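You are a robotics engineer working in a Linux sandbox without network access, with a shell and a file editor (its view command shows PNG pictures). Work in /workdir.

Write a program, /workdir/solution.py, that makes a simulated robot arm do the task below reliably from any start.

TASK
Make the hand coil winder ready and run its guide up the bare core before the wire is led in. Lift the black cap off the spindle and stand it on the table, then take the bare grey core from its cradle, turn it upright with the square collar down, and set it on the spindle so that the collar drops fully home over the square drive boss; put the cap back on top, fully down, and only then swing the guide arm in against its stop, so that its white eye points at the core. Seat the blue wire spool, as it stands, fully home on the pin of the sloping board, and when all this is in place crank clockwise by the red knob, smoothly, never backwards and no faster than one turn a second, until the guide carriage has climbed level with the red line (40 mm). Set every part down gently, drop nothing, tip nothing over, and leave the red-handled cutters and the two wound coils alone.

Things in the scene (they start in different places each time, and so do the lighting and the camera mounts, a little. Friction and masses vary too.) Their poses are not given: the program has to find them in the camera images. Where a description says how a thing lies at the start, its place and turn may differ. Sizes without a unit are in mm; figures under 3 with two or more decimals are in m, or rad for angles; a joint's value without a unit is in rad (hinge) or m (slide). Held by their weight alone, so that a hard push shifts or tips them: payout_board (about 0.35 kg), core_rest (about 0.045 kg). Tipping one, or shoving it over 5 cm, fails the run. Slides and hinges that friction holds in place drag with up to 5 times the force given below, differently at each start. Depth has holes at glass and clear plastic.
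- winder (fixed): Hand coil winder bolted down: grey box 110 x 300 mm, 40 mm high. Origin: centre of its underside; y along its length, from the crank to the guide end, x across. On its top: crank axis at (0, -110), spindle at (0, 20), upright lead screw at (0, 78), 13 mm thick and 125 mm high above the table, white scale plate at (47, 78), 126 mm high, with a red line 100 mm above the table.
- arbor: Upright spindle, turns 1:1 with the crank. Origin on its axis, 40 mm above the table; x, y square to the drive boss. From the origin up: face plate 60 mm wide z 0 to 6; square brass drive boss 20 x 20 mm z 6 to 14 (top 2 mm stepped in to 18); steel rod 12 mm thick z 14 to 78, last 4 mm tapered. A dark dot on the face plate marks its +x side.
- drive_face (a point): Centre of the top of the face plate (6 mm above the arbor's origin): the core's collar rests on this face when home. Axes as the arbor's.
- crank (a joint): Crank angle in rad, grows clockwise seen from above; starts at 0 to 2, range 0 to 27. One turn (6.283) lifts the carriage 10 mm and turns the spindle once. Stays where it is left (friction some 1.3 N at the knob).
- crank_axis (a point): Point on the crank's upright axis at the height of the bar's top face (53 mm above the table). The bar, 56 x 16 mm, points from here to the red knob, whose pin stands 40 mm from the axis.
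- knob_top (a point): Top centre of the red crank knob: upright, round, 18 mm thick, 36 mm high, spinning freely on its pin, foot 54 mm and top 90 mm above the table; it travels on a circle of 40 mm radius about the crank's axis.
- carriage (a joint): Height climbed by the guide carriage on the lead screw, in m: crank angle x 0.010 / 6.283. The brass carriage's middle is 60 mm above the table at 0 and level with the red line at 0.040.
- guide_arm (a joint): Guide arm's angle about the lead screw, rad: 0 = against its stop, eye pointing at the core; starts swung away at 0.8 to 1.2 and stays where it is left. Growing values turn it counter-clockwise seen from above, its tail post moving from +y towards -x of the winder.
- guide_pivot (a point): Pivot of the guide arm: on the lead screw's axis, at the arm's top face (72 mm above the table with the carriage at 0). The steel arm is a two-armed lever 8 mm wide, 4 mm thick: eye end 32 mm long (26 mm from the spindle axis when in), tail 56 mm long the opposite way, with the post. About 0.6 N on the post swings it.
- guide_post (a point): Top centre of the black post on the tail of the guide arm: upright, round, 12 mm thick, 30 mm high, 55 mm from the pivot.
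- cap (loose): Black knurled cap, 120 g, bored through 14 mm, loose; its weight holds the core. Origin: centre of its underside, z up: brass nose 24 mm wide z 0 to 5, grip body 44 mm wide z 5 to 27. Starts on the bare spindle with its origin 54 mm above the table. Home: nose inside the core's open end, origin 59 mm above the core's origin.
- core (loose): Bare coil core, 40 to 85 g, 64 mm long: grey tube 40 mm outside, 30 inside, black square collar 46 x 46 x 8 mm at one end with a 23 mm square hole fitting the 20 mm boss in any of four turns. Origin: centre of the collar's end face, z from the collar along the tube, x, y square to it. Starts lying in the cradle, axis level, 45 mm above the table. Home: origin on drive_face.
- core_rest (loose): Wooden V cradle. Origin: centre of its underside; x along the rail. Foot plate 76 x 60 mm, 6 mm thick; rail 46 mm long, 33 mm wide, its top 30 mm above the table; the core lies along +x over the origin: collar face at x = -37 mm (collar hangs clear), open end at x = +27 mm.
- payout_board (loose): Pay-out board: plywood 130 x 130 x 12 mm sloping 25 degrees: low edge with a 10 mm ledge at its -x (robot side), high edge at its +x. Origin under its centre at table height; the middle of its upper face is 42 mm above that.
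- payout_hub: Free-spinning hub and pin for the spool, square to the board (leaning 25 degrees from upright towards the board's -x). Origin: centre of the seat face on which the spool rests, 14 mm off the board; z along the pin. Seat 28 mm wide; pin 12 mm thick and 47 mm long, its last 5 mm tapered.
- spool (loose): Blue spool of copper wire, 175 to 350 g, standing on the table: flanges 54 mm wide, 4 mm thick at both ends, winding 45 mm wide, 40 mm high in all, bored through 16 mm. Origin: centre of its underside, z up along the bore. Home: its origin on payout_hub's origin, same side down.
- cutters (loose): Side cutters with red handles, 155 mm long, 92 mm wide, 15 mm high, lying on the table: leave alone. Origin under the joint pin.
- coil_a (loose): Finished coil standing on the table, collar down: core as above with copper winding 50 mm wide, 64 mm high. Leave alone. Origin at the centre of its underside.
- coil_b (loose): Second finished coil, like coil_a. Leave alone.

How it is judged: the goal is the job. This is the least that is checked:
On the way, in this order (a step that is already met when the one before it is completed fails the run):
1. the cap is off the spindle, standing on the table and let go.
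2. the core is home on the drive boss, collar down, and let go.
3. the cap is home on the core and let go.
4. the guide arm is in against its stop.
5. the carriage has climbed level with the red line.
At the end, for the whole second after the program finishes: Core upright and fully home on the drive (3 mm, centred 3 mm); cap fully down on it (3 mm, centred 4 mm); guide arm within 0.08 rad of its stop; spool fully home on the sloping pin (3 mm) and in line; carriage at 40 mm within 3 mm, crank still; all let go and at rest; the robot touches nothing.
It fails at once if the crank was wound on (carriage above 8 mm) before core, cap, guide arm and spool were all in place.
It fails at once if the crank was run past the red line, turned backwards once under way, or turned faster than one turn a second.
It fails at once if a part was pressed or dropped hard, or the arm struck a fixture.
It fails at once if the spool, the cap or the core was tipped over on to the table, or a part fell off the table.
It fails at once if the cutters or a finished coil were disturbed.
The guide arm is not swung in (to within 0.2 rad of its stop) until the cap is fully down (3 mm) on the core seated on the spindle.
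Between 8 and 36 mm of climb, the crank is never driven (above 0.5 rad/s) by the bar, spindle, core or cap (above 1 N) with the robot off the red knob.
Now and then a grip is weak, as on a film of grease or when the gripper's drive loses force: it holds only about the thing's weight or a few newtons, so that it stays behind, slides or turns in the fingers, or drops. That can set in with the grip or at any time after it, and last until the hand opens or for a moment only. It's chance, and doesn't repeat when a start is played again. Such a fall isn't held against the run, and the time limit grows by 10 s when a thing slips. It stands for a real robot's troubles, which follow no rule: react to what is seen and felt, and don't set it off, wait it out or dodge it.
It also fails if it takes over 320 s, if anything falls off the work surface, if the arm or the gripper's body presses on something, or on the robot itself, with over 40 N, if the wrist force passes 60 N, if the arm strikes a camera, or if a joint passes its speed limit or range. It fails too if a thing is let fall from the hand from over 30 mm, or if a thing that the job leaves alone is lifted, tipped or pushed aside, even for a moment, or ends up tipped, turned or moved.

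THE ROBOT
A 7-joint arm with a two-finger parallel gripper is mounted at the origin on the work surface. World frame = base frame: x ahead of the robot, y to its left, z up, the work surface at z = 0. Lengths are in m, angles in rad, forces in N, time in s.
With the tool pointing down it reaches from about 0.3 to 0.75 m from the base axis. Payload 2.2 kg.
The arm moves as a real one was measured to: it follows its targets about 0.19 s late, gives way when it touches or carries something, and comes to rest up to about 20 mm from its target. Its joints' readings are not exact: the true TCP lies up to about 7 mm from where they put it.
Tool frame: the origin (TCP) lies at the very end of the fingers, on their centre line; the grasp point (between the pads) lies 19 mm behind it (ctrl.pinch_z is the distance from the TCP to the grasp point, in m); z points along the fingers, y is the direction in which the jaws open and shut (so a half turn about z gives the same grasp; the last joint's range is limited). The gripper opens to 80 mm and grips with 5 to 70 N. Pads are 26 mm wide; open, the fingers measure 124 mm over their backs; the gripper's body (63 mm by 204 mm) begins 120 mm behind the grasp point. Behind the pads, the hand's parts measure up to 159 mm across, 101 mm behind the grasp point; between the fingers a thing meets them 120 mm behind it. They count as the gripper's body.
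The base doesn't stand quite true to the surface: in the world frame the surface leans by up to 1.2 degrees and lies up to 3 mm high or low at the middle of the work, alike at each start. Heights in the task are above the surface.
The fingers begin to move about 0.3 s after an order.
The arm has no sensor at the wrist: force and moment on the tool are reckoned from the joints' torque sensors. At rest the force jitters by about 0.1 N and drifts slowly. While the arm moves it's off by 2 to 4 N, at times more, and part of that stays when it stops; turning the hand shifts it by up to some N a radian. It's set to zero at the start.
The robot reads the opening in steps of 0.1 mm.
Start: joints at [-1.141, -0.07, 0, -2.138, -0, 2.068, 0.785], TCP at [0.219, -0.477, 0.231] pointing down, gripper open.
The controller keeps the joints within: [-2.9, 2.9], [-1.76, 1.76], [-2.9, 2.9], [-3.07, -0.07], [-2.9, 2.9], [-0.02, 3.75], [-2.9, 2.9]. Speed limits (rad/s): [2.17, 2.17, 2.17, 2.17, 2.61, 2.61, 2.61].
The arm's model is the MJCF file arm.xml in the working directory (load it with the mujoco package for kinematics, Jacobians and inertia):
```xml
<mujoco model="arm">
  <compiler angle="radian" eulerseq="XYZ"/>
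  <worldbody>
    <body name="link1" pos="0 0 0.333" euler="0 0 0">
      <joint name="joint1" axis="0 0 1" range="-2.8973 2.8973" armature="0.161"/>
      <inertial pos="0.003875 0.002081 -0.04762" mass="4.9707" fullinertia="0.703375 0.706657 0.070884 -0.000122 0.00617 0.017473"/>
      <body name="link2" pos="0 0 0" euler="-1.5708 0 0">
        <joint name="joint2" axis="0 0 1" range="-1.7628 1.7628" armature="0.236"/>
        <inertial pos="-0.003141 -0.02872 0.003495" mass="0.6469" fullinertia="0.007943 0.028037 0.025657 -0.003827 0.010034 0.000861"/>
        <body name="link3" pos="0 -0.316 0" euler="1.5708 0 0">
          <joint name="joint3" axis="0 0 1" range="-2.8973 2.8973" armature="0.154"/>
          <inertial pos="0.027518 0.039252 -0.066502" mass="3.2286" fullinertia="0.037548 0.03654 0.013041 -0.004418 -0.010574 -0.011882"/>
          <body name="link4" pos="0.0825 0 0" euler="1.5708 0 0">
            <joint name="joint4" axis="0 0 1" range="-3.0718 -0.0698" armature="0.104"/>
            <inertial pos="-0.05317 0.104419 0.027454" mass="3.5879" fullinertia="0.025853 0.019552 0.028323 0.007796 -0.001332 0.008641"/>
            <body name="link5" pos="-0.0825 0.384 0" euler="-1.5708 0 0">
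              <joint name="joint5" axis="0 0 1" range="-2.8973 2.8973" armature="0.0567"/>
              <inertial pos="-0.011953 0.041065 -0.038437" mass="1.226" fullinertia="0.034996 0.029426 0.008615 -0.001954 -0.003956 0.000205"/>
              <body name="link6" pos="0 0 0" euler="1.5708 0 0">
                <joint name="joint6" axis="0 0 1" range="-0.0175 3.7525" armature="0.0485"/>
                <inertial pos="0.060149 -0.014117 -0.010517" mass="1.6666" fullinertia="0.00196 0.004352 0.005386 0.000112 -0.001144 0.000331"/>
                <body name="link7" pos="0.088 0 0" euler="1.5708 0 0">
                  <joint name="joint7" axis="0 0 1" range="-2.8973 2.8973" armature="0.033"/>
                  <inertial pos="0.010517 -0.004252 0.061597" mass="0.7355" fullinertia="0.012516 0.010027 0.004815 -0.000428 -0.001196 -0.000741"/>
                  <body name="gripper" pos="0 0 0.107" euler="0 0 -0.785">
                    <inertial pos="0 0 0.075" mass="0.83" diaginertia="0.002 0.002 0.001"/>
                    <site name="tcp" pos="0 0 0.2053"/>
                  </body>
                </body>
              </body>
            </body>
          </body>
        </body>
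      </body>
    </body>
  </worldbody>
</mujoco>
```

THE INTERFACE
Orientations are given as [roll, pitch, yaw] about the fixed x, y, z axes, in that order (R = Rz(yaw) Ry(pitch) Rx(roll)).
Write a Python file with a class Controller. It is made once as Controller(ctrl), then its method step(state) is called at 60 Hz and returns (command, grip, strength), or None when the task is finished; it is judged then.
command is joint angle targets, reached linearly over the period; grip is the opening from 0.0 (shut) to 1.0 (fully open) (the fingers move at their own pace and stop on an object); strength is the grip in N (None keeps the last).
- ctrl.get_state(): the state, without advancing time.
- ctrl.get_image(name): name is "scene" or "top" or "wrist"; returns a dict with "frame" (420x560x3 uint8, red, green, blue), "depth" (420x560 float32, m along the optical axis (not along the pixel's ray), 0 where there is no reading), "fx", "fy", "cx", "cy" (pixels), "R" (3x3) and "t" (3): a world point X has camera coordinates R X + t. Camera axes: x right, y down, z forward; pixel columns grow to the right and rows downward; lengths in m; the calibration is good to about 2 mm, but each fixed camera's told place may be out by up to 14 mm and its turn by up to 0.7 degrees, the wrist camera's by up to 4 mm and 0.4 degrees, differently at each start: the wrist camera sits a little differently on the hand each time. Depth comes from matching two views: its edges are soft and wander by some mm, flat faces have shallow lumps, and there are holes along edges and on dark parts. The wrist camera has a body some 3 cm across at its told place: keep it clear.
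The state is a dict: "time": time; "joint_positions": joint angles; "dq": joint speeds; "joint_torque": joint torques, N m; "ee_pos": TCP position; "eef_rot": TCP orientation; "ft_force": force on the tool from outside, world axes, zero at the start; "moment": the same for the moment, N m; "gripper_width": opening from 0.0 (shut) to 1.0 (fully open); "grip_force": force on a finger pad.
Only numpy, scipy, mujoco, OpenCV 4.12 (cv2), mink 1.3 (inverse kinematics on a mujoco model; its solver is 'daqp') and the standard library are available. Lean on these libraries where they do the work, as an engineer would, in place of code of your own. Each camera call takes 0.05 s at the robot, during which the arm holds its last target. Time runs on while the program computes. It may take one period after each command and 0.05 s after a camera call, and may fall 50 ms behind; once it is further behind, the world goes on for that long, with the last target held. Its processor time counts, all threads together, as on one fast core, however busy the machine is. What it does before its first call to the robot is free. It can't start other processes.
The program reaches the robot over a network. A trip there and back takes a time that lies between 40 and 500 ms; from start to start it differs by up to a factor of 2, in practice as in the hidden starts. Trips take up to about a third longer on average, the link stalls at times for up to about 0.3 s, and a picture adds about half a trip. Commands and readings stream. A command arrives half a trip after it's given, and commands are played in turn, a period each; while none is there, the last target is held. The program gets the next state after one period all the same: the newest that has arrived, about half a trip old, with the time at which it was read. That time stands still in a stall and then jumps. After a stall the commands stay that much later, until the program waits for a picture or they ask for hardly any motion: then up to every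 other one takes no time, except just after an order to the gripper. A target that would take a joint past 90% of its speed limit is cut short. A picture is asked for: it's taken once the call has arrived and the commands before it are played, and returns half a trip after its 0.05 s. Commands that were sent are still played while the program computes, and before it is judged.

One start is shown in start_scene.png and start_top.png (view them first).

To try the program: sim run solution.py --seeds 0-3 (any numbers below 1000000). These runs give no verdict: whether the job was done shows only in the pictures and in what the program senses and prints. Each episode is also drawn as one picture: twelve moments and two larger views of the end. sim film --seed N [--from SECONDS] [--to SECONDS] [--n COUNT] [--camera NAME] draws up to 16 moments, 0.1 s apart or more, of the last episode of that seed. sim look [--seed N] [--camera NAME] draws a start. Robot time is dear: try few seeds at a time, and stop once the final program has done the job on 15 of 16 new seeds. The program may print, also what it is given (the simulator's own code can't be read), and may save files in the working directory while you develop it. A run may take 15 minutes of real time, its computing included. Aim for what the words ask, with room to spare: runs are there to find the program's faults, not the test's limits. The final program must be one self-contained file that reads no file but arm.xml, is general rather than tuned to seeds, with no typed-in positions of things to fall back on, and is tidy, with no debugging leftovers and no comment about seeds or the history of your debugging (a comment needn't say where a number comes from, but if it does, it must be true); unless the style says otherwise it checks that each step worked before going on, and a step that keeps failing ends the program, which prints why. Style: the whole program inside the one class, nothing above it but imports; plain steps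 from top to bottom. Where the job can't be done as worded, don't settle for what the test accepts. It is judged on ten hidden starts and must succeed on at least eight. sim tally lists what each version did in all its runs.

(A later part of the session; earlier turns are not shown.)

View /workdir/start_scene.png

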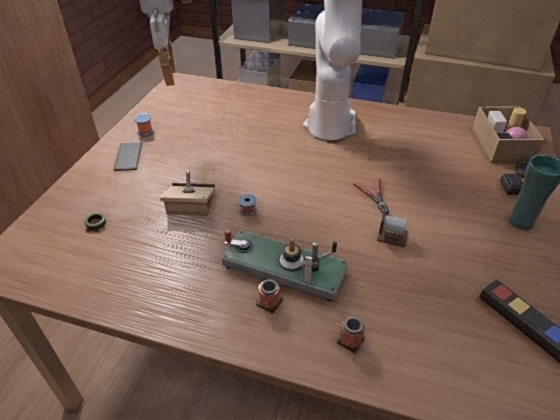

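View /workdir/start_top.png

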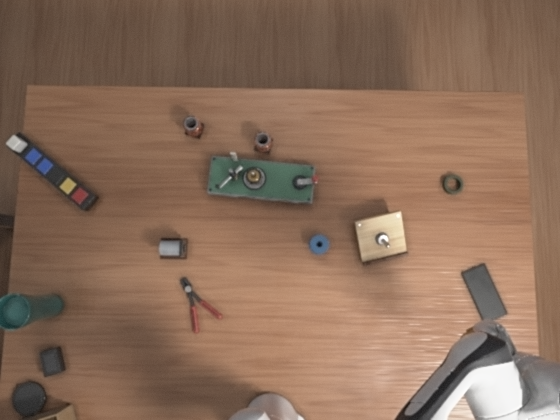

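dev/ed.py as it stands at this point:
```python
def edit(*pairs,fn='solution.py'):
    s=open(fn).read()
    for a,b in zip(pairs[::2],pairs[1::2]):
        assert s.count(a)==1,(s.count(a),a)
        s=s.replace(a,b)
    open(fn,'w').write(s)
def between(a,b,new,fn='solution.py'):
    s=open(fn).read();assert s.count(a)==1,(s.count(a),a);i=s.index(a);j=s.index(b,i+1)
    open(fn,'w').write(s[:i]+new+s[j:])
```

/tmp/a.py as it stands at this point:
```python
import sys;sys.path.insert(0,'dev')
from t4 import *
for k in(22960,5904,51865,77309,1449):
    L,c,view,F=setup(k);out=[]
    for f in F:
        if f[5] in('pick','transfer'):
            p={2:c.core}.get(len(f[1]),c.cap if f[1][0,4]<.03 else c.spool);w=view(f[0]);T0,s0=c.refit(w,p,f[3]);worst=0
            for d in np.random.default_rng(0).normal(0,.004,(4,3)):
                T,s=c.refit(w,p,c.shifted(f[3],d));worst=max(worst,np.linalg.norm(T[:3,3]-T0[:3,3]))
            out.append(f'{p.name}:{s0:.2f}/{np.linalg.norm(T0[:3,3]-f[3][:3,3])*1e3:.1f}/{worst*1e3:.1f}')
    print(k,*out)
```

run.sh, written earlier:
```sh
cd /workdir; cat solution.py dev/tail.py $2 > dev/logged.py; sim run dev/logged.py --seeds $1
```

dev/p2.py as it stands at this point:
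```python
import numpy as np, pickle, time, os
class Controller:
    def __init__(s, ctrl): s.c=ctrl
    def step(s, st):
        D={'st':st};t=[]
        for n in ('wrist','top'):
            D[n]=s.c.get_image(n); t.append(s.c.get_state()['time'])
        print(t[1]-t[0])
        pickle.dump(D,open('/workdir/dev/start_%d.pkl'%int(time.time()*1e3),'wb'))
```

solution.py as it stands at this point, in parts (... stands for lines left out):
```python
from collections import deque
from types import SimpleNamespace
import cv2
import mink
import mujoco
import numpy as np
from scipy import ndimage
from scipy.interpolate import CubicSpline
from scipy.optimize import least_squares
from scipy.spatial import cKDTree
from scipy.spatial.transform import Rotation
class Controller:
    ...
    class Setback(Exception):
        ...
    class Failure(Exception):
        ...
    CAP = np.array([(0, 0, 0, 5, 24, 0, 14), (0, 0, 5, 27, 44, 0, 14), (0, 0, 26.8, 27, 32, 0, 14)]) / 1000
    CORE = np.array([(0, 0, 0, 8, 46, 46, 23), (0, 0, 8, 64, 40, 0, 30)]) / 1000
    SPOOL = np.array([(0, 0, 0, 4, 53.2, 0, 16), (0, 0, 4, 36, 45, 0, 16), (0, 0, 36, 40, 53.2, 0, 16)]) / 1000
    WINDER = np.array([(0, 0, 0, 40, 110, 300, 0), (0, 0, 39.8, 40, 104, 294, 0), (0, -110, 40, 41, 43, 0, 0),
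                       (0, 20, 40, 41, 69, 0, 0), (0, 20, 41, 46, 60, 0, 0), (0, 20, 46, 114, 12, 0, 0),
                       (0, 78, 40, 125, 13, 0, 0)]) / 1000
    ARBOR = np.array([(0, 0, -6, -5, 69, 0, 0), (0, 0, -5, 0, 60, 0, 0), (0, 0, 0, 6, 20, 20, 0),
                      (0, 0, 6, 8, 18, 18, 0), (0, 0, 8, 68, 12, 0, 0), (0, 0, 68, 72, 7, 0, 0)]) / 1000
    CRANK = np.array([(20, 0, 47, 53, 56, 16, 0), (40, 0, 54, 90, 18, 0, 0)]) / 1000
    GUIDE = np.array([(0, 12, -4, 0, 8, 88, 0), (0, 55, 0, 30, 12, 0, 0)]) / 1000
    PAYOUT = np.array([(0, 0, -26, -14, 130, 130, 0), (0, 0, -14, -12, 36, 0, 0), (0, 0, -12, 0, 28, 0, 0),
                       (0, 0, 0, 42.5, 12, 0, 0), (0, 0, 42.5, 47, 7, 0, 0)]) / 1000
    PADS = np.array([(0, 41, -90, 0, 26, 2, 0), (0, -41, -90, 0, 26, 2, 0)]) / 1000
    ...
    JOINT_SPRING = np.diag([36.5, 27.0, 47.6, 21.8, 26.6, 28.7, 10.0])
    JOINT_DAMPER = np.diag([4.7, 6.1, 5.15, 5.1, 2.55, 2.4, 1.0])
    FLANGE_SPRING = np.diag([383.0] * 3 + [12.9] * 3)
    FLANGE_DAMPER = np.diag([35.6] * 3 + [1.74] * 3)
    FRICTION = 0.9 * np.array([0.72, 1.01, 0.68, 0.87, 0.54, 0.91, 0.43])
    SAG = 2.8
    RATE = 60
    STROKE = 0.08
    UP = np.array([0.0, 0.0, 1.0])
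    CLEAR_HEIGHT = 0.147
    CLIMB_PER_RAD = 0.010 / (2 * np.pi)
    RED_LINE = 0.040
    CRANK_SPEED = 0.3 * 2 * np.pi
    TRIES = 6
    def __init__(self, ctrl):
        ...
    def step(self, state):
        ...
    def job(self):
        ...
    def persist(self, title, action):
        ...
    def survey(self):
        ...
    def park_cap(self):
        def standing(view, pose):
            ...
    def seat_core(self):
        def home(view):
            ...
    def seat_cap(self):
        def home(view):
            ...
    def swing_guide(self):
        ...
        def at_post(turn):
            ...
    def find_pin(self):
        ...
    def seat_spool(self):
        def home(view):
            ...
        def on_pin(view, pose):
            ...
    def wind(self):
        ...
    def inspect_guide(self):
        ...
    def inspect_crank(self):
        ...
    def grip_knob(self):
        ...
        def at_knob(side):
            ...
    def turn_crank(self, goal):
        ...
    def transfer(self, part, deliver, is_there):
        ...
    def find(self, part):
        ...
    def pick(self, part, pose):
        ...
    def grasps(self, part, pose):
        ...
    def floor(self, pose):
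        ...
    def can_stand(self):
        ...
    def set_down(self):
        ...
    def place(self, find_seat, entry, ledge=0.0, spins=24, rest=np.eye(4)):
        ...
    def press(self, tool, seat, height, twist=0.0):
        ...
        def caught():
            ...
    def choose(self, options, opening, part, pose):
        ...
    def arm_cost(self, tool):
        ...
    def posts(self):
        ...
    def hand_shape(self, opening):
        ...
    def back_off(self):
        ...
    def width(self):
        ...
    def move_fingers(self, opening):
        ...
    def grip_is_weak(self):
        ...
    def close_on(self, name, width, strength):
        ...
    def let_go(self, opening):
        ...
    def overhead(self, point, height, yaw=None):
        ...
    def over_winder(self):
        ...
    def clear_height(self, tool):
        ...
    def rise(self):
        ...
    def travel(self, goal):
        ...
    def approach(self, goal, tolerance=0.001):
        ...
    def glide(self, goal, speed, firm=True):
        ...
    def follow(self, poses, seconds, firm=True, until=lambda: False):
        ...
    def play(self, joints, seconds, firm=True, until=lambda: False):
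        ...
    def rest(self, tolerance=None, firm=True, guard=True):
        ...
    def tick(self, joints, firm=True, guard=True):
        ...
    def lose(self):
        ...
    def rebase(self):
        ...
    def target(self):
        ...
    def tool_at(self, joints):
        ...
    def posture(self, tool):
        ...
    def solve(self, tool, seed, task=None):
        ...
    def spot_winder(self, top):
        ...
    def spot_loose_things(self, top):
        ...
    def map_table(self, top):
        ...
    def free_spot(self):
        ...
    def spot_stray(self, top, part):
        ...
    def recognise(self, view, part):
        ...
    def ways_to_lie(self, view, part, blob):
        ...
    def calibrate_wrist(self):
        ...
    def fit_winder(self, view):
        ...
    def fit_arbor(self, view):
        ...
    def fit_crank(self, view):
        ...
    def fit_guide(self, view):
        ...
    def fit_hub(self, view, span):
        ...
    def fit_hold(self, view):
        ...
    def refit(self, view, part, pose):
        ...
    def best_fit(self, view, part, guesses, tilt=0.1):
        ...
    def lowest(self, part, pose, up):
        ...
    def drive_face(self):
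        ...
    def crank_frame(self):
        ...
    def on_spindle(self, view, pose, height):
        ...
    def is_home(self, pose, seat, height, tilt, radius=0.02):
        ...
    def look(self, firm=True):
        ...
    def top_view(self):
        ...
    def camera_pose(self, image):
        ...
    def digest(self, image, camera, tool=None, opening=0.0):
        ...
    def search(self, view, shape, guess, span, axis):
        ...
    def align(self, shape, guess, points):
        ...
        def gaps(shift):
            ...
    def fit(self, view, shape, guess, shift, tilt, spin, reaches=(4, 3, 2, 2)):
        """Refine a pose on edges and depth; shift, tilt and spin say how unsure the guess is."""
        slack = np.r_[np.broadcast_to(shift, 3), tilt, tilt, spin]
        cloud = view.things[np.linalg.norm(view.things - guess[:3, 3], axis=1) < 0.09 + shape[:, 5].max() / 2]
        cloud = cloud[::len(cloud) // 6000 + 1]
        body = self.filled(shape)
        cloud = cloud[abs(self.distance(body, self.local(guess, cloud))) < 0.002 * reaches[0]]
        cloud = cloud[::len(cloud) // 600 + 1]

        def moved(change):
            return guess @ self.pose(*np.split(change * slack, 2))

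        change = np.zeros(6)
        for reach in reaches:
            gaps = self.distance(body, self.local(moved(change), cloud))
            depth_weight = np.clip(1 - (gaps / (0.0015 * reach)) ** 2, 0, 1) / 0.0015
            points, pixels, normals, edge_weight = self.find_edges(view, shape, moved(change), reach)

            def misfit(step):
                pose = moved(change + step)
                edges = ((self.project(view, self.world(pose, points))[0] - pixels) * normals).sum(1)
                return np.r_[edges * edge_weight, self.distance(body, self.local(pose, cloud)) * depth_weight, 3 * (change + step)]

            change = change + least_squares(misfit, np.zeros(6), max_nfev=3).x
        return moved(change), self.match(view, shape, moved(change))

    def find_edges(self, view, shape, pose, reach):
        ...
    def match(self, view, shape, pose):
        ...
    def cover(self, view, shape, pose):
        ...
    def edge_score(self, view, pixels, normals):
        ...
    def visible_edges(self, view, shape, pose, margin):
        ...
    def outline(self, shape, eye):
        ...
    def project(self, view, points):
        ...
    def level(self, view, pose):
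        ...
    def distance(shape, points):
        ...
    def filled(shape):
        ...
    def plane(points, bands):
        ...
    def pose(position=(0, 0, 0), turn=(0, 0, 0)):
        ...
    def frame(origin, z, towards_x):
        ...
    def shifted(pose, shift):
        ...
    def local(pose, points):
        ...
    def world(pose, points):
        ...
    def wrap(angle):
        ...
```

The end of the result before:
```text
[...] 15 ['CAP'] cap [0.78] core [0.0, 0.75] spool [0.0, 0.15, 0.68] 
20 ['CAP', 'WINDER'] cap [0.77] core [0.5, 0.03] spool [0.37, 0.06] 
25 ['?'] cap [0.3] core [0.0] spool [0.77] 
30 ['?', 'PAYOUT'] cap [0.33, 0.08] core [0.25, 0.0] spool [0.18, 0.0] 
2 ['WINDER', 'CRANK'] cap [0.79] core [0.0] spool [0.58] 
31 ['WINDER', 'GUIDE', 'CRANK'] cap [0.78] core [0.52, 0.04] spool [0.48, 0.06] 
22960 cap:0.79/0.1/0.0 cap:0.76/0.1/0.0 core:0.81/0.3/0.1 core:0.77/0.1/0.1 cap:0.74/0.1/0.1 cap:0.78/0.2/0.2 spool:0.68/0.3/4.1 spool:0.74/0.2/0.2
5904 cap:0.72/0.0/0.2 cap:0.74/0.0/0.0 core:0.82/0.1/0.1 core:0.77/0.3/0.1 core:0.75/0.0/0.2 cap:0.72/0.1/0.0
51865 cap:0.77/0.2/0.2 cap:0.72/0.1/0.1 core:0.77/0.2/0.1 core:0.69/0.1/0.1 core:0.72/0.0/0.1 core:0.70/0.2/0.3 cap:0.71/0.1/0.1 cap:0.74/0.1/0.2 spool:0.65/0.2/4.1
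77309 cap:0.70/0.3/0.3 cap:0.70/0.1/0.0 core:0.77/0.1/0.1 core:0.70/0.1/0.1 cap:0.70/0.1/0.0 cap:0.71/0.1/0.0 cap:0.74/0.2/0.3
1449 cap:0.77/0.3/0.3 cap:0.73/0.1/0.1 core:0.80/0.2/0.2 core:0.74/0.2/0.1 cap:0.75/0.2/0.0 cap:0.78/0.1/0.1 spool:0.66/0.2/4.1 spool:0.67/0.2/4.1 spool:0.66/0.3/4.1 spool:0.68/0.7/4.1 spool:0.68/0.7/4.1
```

```bash
cd /workdir; cat > /tmp/e.py <<'E'
import sys;sys.path.insert(0,'dev')
from ed import *
edit("""        body = self.filled(shape)
        cloud = cloud[abs""","""
        # Thin plates are thickened away from the camera, or depth might settle on their far side.
        body, eye = self.filled(shape), self.local(guess, view.camera[:3, 3])
        if eye[2] > 0.6 * np.linalg.norm(eye):
            body[:, 2] = np.minimum(body[:, 2], body[:, 3] - 0.011)
        elif eye[2] < -0.6 * np.linalg.norm(eye):
            body[:, 3] = np.maximum(body[:, 3], body[:, 2] + 0.011)
        cloud = cloud[abs""")
E
python /tmp/e.py; python /tmp/a.py; python - <<'E'
import sys;sys.path.insert(0,'/workdir/dev')
from ed import *
between("    PLANS = {","    def step(","""    PLANS = {
        22960: [('spool', 'place/travel/play', 35), (None, 'turn_crank', 300)],
        77309: [('core', 'place/approach/rest', 5), ('cap', 'seat_cap/transfer/place/look', 5)],
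    }
""",fn='dev/fault.py')
E
sh dev/run.sh 3,6 dev/fault.py
```

```text
22960 cap:0.79/0.1/0.0 cap:0.76/0.1/0.0 core:0.81/0.3/0.1 core:0.76/0.3/0.6 cap:0.74/0.1/0.1 cap:0.78/0.2/0.3 spool:0.68/0.4/0.1 spool:0.74/0.3/0.2
5904 cap:0.72/0.0/0.2 cap:0.74/0.0/0.0 core:0.82/0.1/0.1 core:0.77/0.3/0.2 core:0.75/0.2/0.2 cap:0.72/0.1/0.0
51865 cap:0.77/0.2/0.2 cap:0.72/0.1/0.1 core:0.77/0.2/0.1 core:0.69/0.1/0.1 core:0.72/0.0/0.2 core:0.70/0.2/0.5 cap:0.71/0.1/0.1 cap:0.74/0.1/0.2 spool:0.65/0.2/0.5
77309 cap:0.70/0.2/0.3 cap:0.70/0.1/0.0 core:0.77/0.1/0.1 core:0.70/0.2/0.2 cap:0.70/0.1/0.0 cap:0.71/0.1/0.0 cap:0.74/0.2/0.2
1449 cap:0.76/0.2/0.3 cap:0.73/0.1/0.1 core:0.80/0.2/0.2 core:0.74/0.2/0.2 cap:0.75/0.2/0.0 cap:0.78/0.1/0.1 spool:0.66/0.2/0.1 spool:0.67/0.2/0.1 spool:0.66/0.4/0.3 spool:0.68/0.7/0.2 spool:0.68/0.6/0.1
seed 3: ran (184.78 s, 11.09 s of it while the program computed)
  peaks (forces smoothed over 0.04 s; joint_speed as a share of its limit): {'wrist_N': 6.71, 'joint_speed': 0.57}
  printed:
      4.1 s  done: survey the table
     26.5 s  done: stand the cap on the table
       INJECT ('core', 'place/approach/rest', 5) 46.2333 [ 0.65535197 -0.03520846  0.15231791]
     47.3 s  setback: the core slipped from the fingers
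     50.7 s  done: set the core on the spindle
       INJECT ('cap', 'seat_cap/transfer/place/look', 5) 66.3 [ 0.63902043 -0.01672963  0.15040886]
     67.2 s  setback: the cap was not recognised in the hand
     67.6 s  setback: the cap slipped from the fingers
    /workdir/dev/runs/77309.pkl
    100.3 s  done: put the cap back
    120.2 s  done: swing the guide arm in
    122.8 s  done: find the pay-out pin
    153.0 s  done: seat the spool
    182.9 s  done: crank up to the red line
seed 6: ran (216.2 s, 13.38 s of it while the program computed)
  peaks (forces smoothed over 0.04 s; joint_speed as a share of its limit): {'wrist_N': 4.66, 'joint_speed': 0.56}
  printed:
      4.4 s  done: survey the table
     27.0 s  done: stand the cap on the table
     37.6 s  weak grip on the core: gripping again
     62.1 s  done: set the core on the spindle
    /workdir/dev/runs/22960.pkl
     93.3 s  done: put the cap back
    113.0 s  done: swing the guide arm in
    115.9 s  done: find the pay-out pin
       INJECT ('spool', 'place/travel/play', 35) 128.8917 [ 0.48480689 -0.19454069  0.16439937]
    130.1 s  setback: the spool slipped from the fingers
    146.8 s  setback: the spool was not recognised
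    163.5 s  setback: the spool was not recognised
    180.4 s  setback: the spool was not recognised
    197.2 s  setback: the spool was not recognised
    214.1 s  setback: the spool was not recognised
    Stopped at 214 s: could not seat the spool in 6 tries
seed 3 drawn, picture: /workdir/pics/film_27_3.png
seed 6 drawn, picture: /workdir/pics/film_27_6.png
2 run
```

```bash
cd /workdir; python dev/v.py 22960 fi 126 148; cp dev/m2.png dev/a.png; python dev/v.py 77309 t 45 101; python dev/v.py 22960 s 62 94; python dev/sum.py 77309
```

View /workdir/dev/a.png

```text
27 128.1 SPOOL  fit_hold   sc 0.69 [ 511.3 -165.5  149.3] [-0.026  0.021  0.999] yaw 0.041 ('hand', array([ 7.7, -0.6, 10.8]), array([-0.261,  0.005, -0.965]))
28 132.8 SPOOL  recognise  sc 0.01 [ 360.3 -334.6  205.7] [ 0.036 -0.999 -0.006] yaw 0.036 
30 138.7 SPOOL  recognise  sc 0.11 [ 524.3 -299.5   35.5] [-0.022  0.024  0.999] yaw 0.001 
32 144.2 SPOOL  recognise  sc 0.08 [ 534.7 -302.9   36.1] [-0.167 -0.01   0.986] yaw 0.002 
13  50.7 CORE   recognise  sc 0.54 [654.4 -47.8  49. ] [-0.021  0.02   1.   ] yaw 1.073 
13  50.7 WINDER fit_winder sc 0.68 [655.9 -69.7   4.2] [-0.022  0.024  0.999] yaw 0.024 
14  53.1 CAP    recognise  sc 0.77 [508.6  25.2   0.8] [-0.005  0.011  1.   ] yaw 0.024 
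15  56.3 CAP    pick       sc 0.81 [508.4  27.6  -0.5] [-0.027  0.003  1.   ] yaw 0.024 
16  63.6 CAP    fit_hold   sc 0.79 [507.3  28.6 149.8] [-0.034  0.016  0.999] yaw -0.074 ('hand', array([5.9, 0.1, 6.6]), array([-0.246, -0.014, -0.969]))
17  67.2 CAP    fit_hold   sc 0.11 [642.6 -15.8 111.5] [ 0.245 -0.349  0.904] yaw -1.827 ('hand', array([ 8. , -0.4, 35.2]), array([ 0.221, -0.05 , -0.974]))
20  77.3 CAP    recognise  sc 0.77 [499.2 -64.7   2.8] [-0.028  0.005  1.   ] yaw 0.076 
21  80.2 CAP    pick       sc 0.78 [498.4 -65.7   0.8] [-0.043  0.022  0.999] yaw 0.076 
22  87.5 CAP    fit_hold   sc 0.79 [493.  -64.7 150.3] [-0.024  0.029  0.999] yaw 0.113 ('hand', array([5.1, 0. , 5.3]), array([-0.231, -0.009, -0.973]))
23  90.0 CAP    fit_hold   sc 0.76 [635.4 -23.7 138.1] [-0.03   0.037  0.999] yaw -0.428 ('hand', array([5.6, 0.1, 5.2]), array([-0.246, -0.01 , -0.969]))
23  90.0 WINDER fit_winder sc 0.72 [655.5 -69.2   3.6] [-0.024  0.022  0.999] yaw 0.016 
24  97.4 CAP    fit_hold   sc 0.77 [652.2 -46.7 108.1] [-0.02   0.022  1.   ] yaw -0.442 ('hand', array([5.5, 0.1, 5.2]), array([-0.245, -0.011, -0.969]))
25 100.3 CAP    transfer   sc 0.77 [652.9 -47.2 107.9] [-0.031  0.039  0.999] yaw -0.442 
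25 100.3 WINDER fit_winder sc 0.70 [655.7 -69.5   3.2] [-0.024  0.023  0.999] yaw 0.013 
62.1 seat_cap/transfer/find/travel/rise/glide [669.7  67.1 131.7]
63.0 seat_cap/transfer/find/travel [669.3  67.6 152.4]
64.6 seat_cap/transfer/find/look/rest [526.6  30.4 159. ]
65.1 seat_cap/transfer/find/look [524.1  29.5 159.3]
65.4 seat_cap/transfer/pick/travel [524.2  29.6 159.5]
69.0 seat_cap/transfer/pick/travel/glide [530.4  71.6 150.6]
70.0 seat_cap/transfer/pick/look/rest [531.   73.3  98.8]
70.5 seat_cap/transfer/pick/look [531.2  73.4  76.8]
71.0 seat_cap/transfer/pick/approach/glide [531.6  73.6  76.7]
73.0 seat_cap/transfer/pick/approach/rest [544.   65.8  10.5]
73.5 seat_cap/transfer/pick/close_on/move_fingers [544.2  65.7   9.7]
74.4 seat_cap/transfer/pick/glide [544.4  65.7   9.7]
75.2 seat_cap/transfer/pick/rise/glide [545.2  66.   19.6]
77.3 seat_cap/transfer/pick/look/rest [541.1  67.7 152.6]
77.8 seat_cap/transfer/pick/look [540.8  67.8 153.7]
78.1 seat_cap/transfer/place/travel [540.8  67.8 153.7]
81.1 seat_cap/transfer/place/travel/glide [655.5  37.  156.7]
81.6 seat_cap/transfer/place/look/rest [655.1  37.  149.7]
82.1 seat_cap/transfer/place/look [655.5  36.9 145. ]
82.4 seat_cap/transfer/place/approach/glide [655.5  36.9 145. ]
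83.6 seat_cap/transfer/place/approach/rest [667.8  57.4 134.7]
84.9 seat_cap/transfer/place/press/glide [669.1  59.1 134.1]
86.9 seat_cap/transfer/place/press/rest [669.9  59.5 121.6]
87.4 seat_cap/transfer/place/press/glide [669.9  59.4 121.5]
88.8 seat_cap/transfer/place/press/rest [670.2  59.5 117.1]
89.3 seat_cap/transfer/place/look/rest [670.2  59.5 117.1]
89.9 seat_cap/transfer/place/look [670.2  59.5 117.1]
90.1 seat_cap/transfer/place/let_go/move_fingers [670.2  59.5 117.1]
91.2 seat_cap/transfer/place/glide [670.9  59.4 115.8]
92.2 seat_cap/transfer/look/rest [671.2  61.4 168.6]
93.0 seat_cap/transfer/look [670.7  60.9 174.6]
93.3 swing_guide/inspect_guide/travel [670.6  60.8 174.4]
== 77309 182
 grips [(13, 'cap', (40.2), (35.0)), (37, 'core', (37.3), (1.6)), (60, 'cap', (40.4), (11.7)), (84, 'cap', (40.4), (35.0)), (132, 'spool', (47.1), (55.0)), (163, None, (14.8), (30.0))]
 cup 168 q margin 0.47 min scores {'CAP': 0.11, 'CORE': 0.54, 'SPOOL': 0.6, 'WINDER': 0.63, 'ARBOR': 0.68, 'CRANK': 0.38, 'GUIDE': 0.72, 'PAYOUT': 0.72, 'PADS': 0.58}
  CAP [-0.  -0.1  0.2]  guide 1.098 0.5  guide 0.0 0.4  SPOOL [-3.3 -0.6 -0. ]  guide -0.002 0.5  guide -0.003 39.3
  wiggles []
  crank end 25.13 back 0.001 vmax 2.07 r [37.6 42.8]
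```

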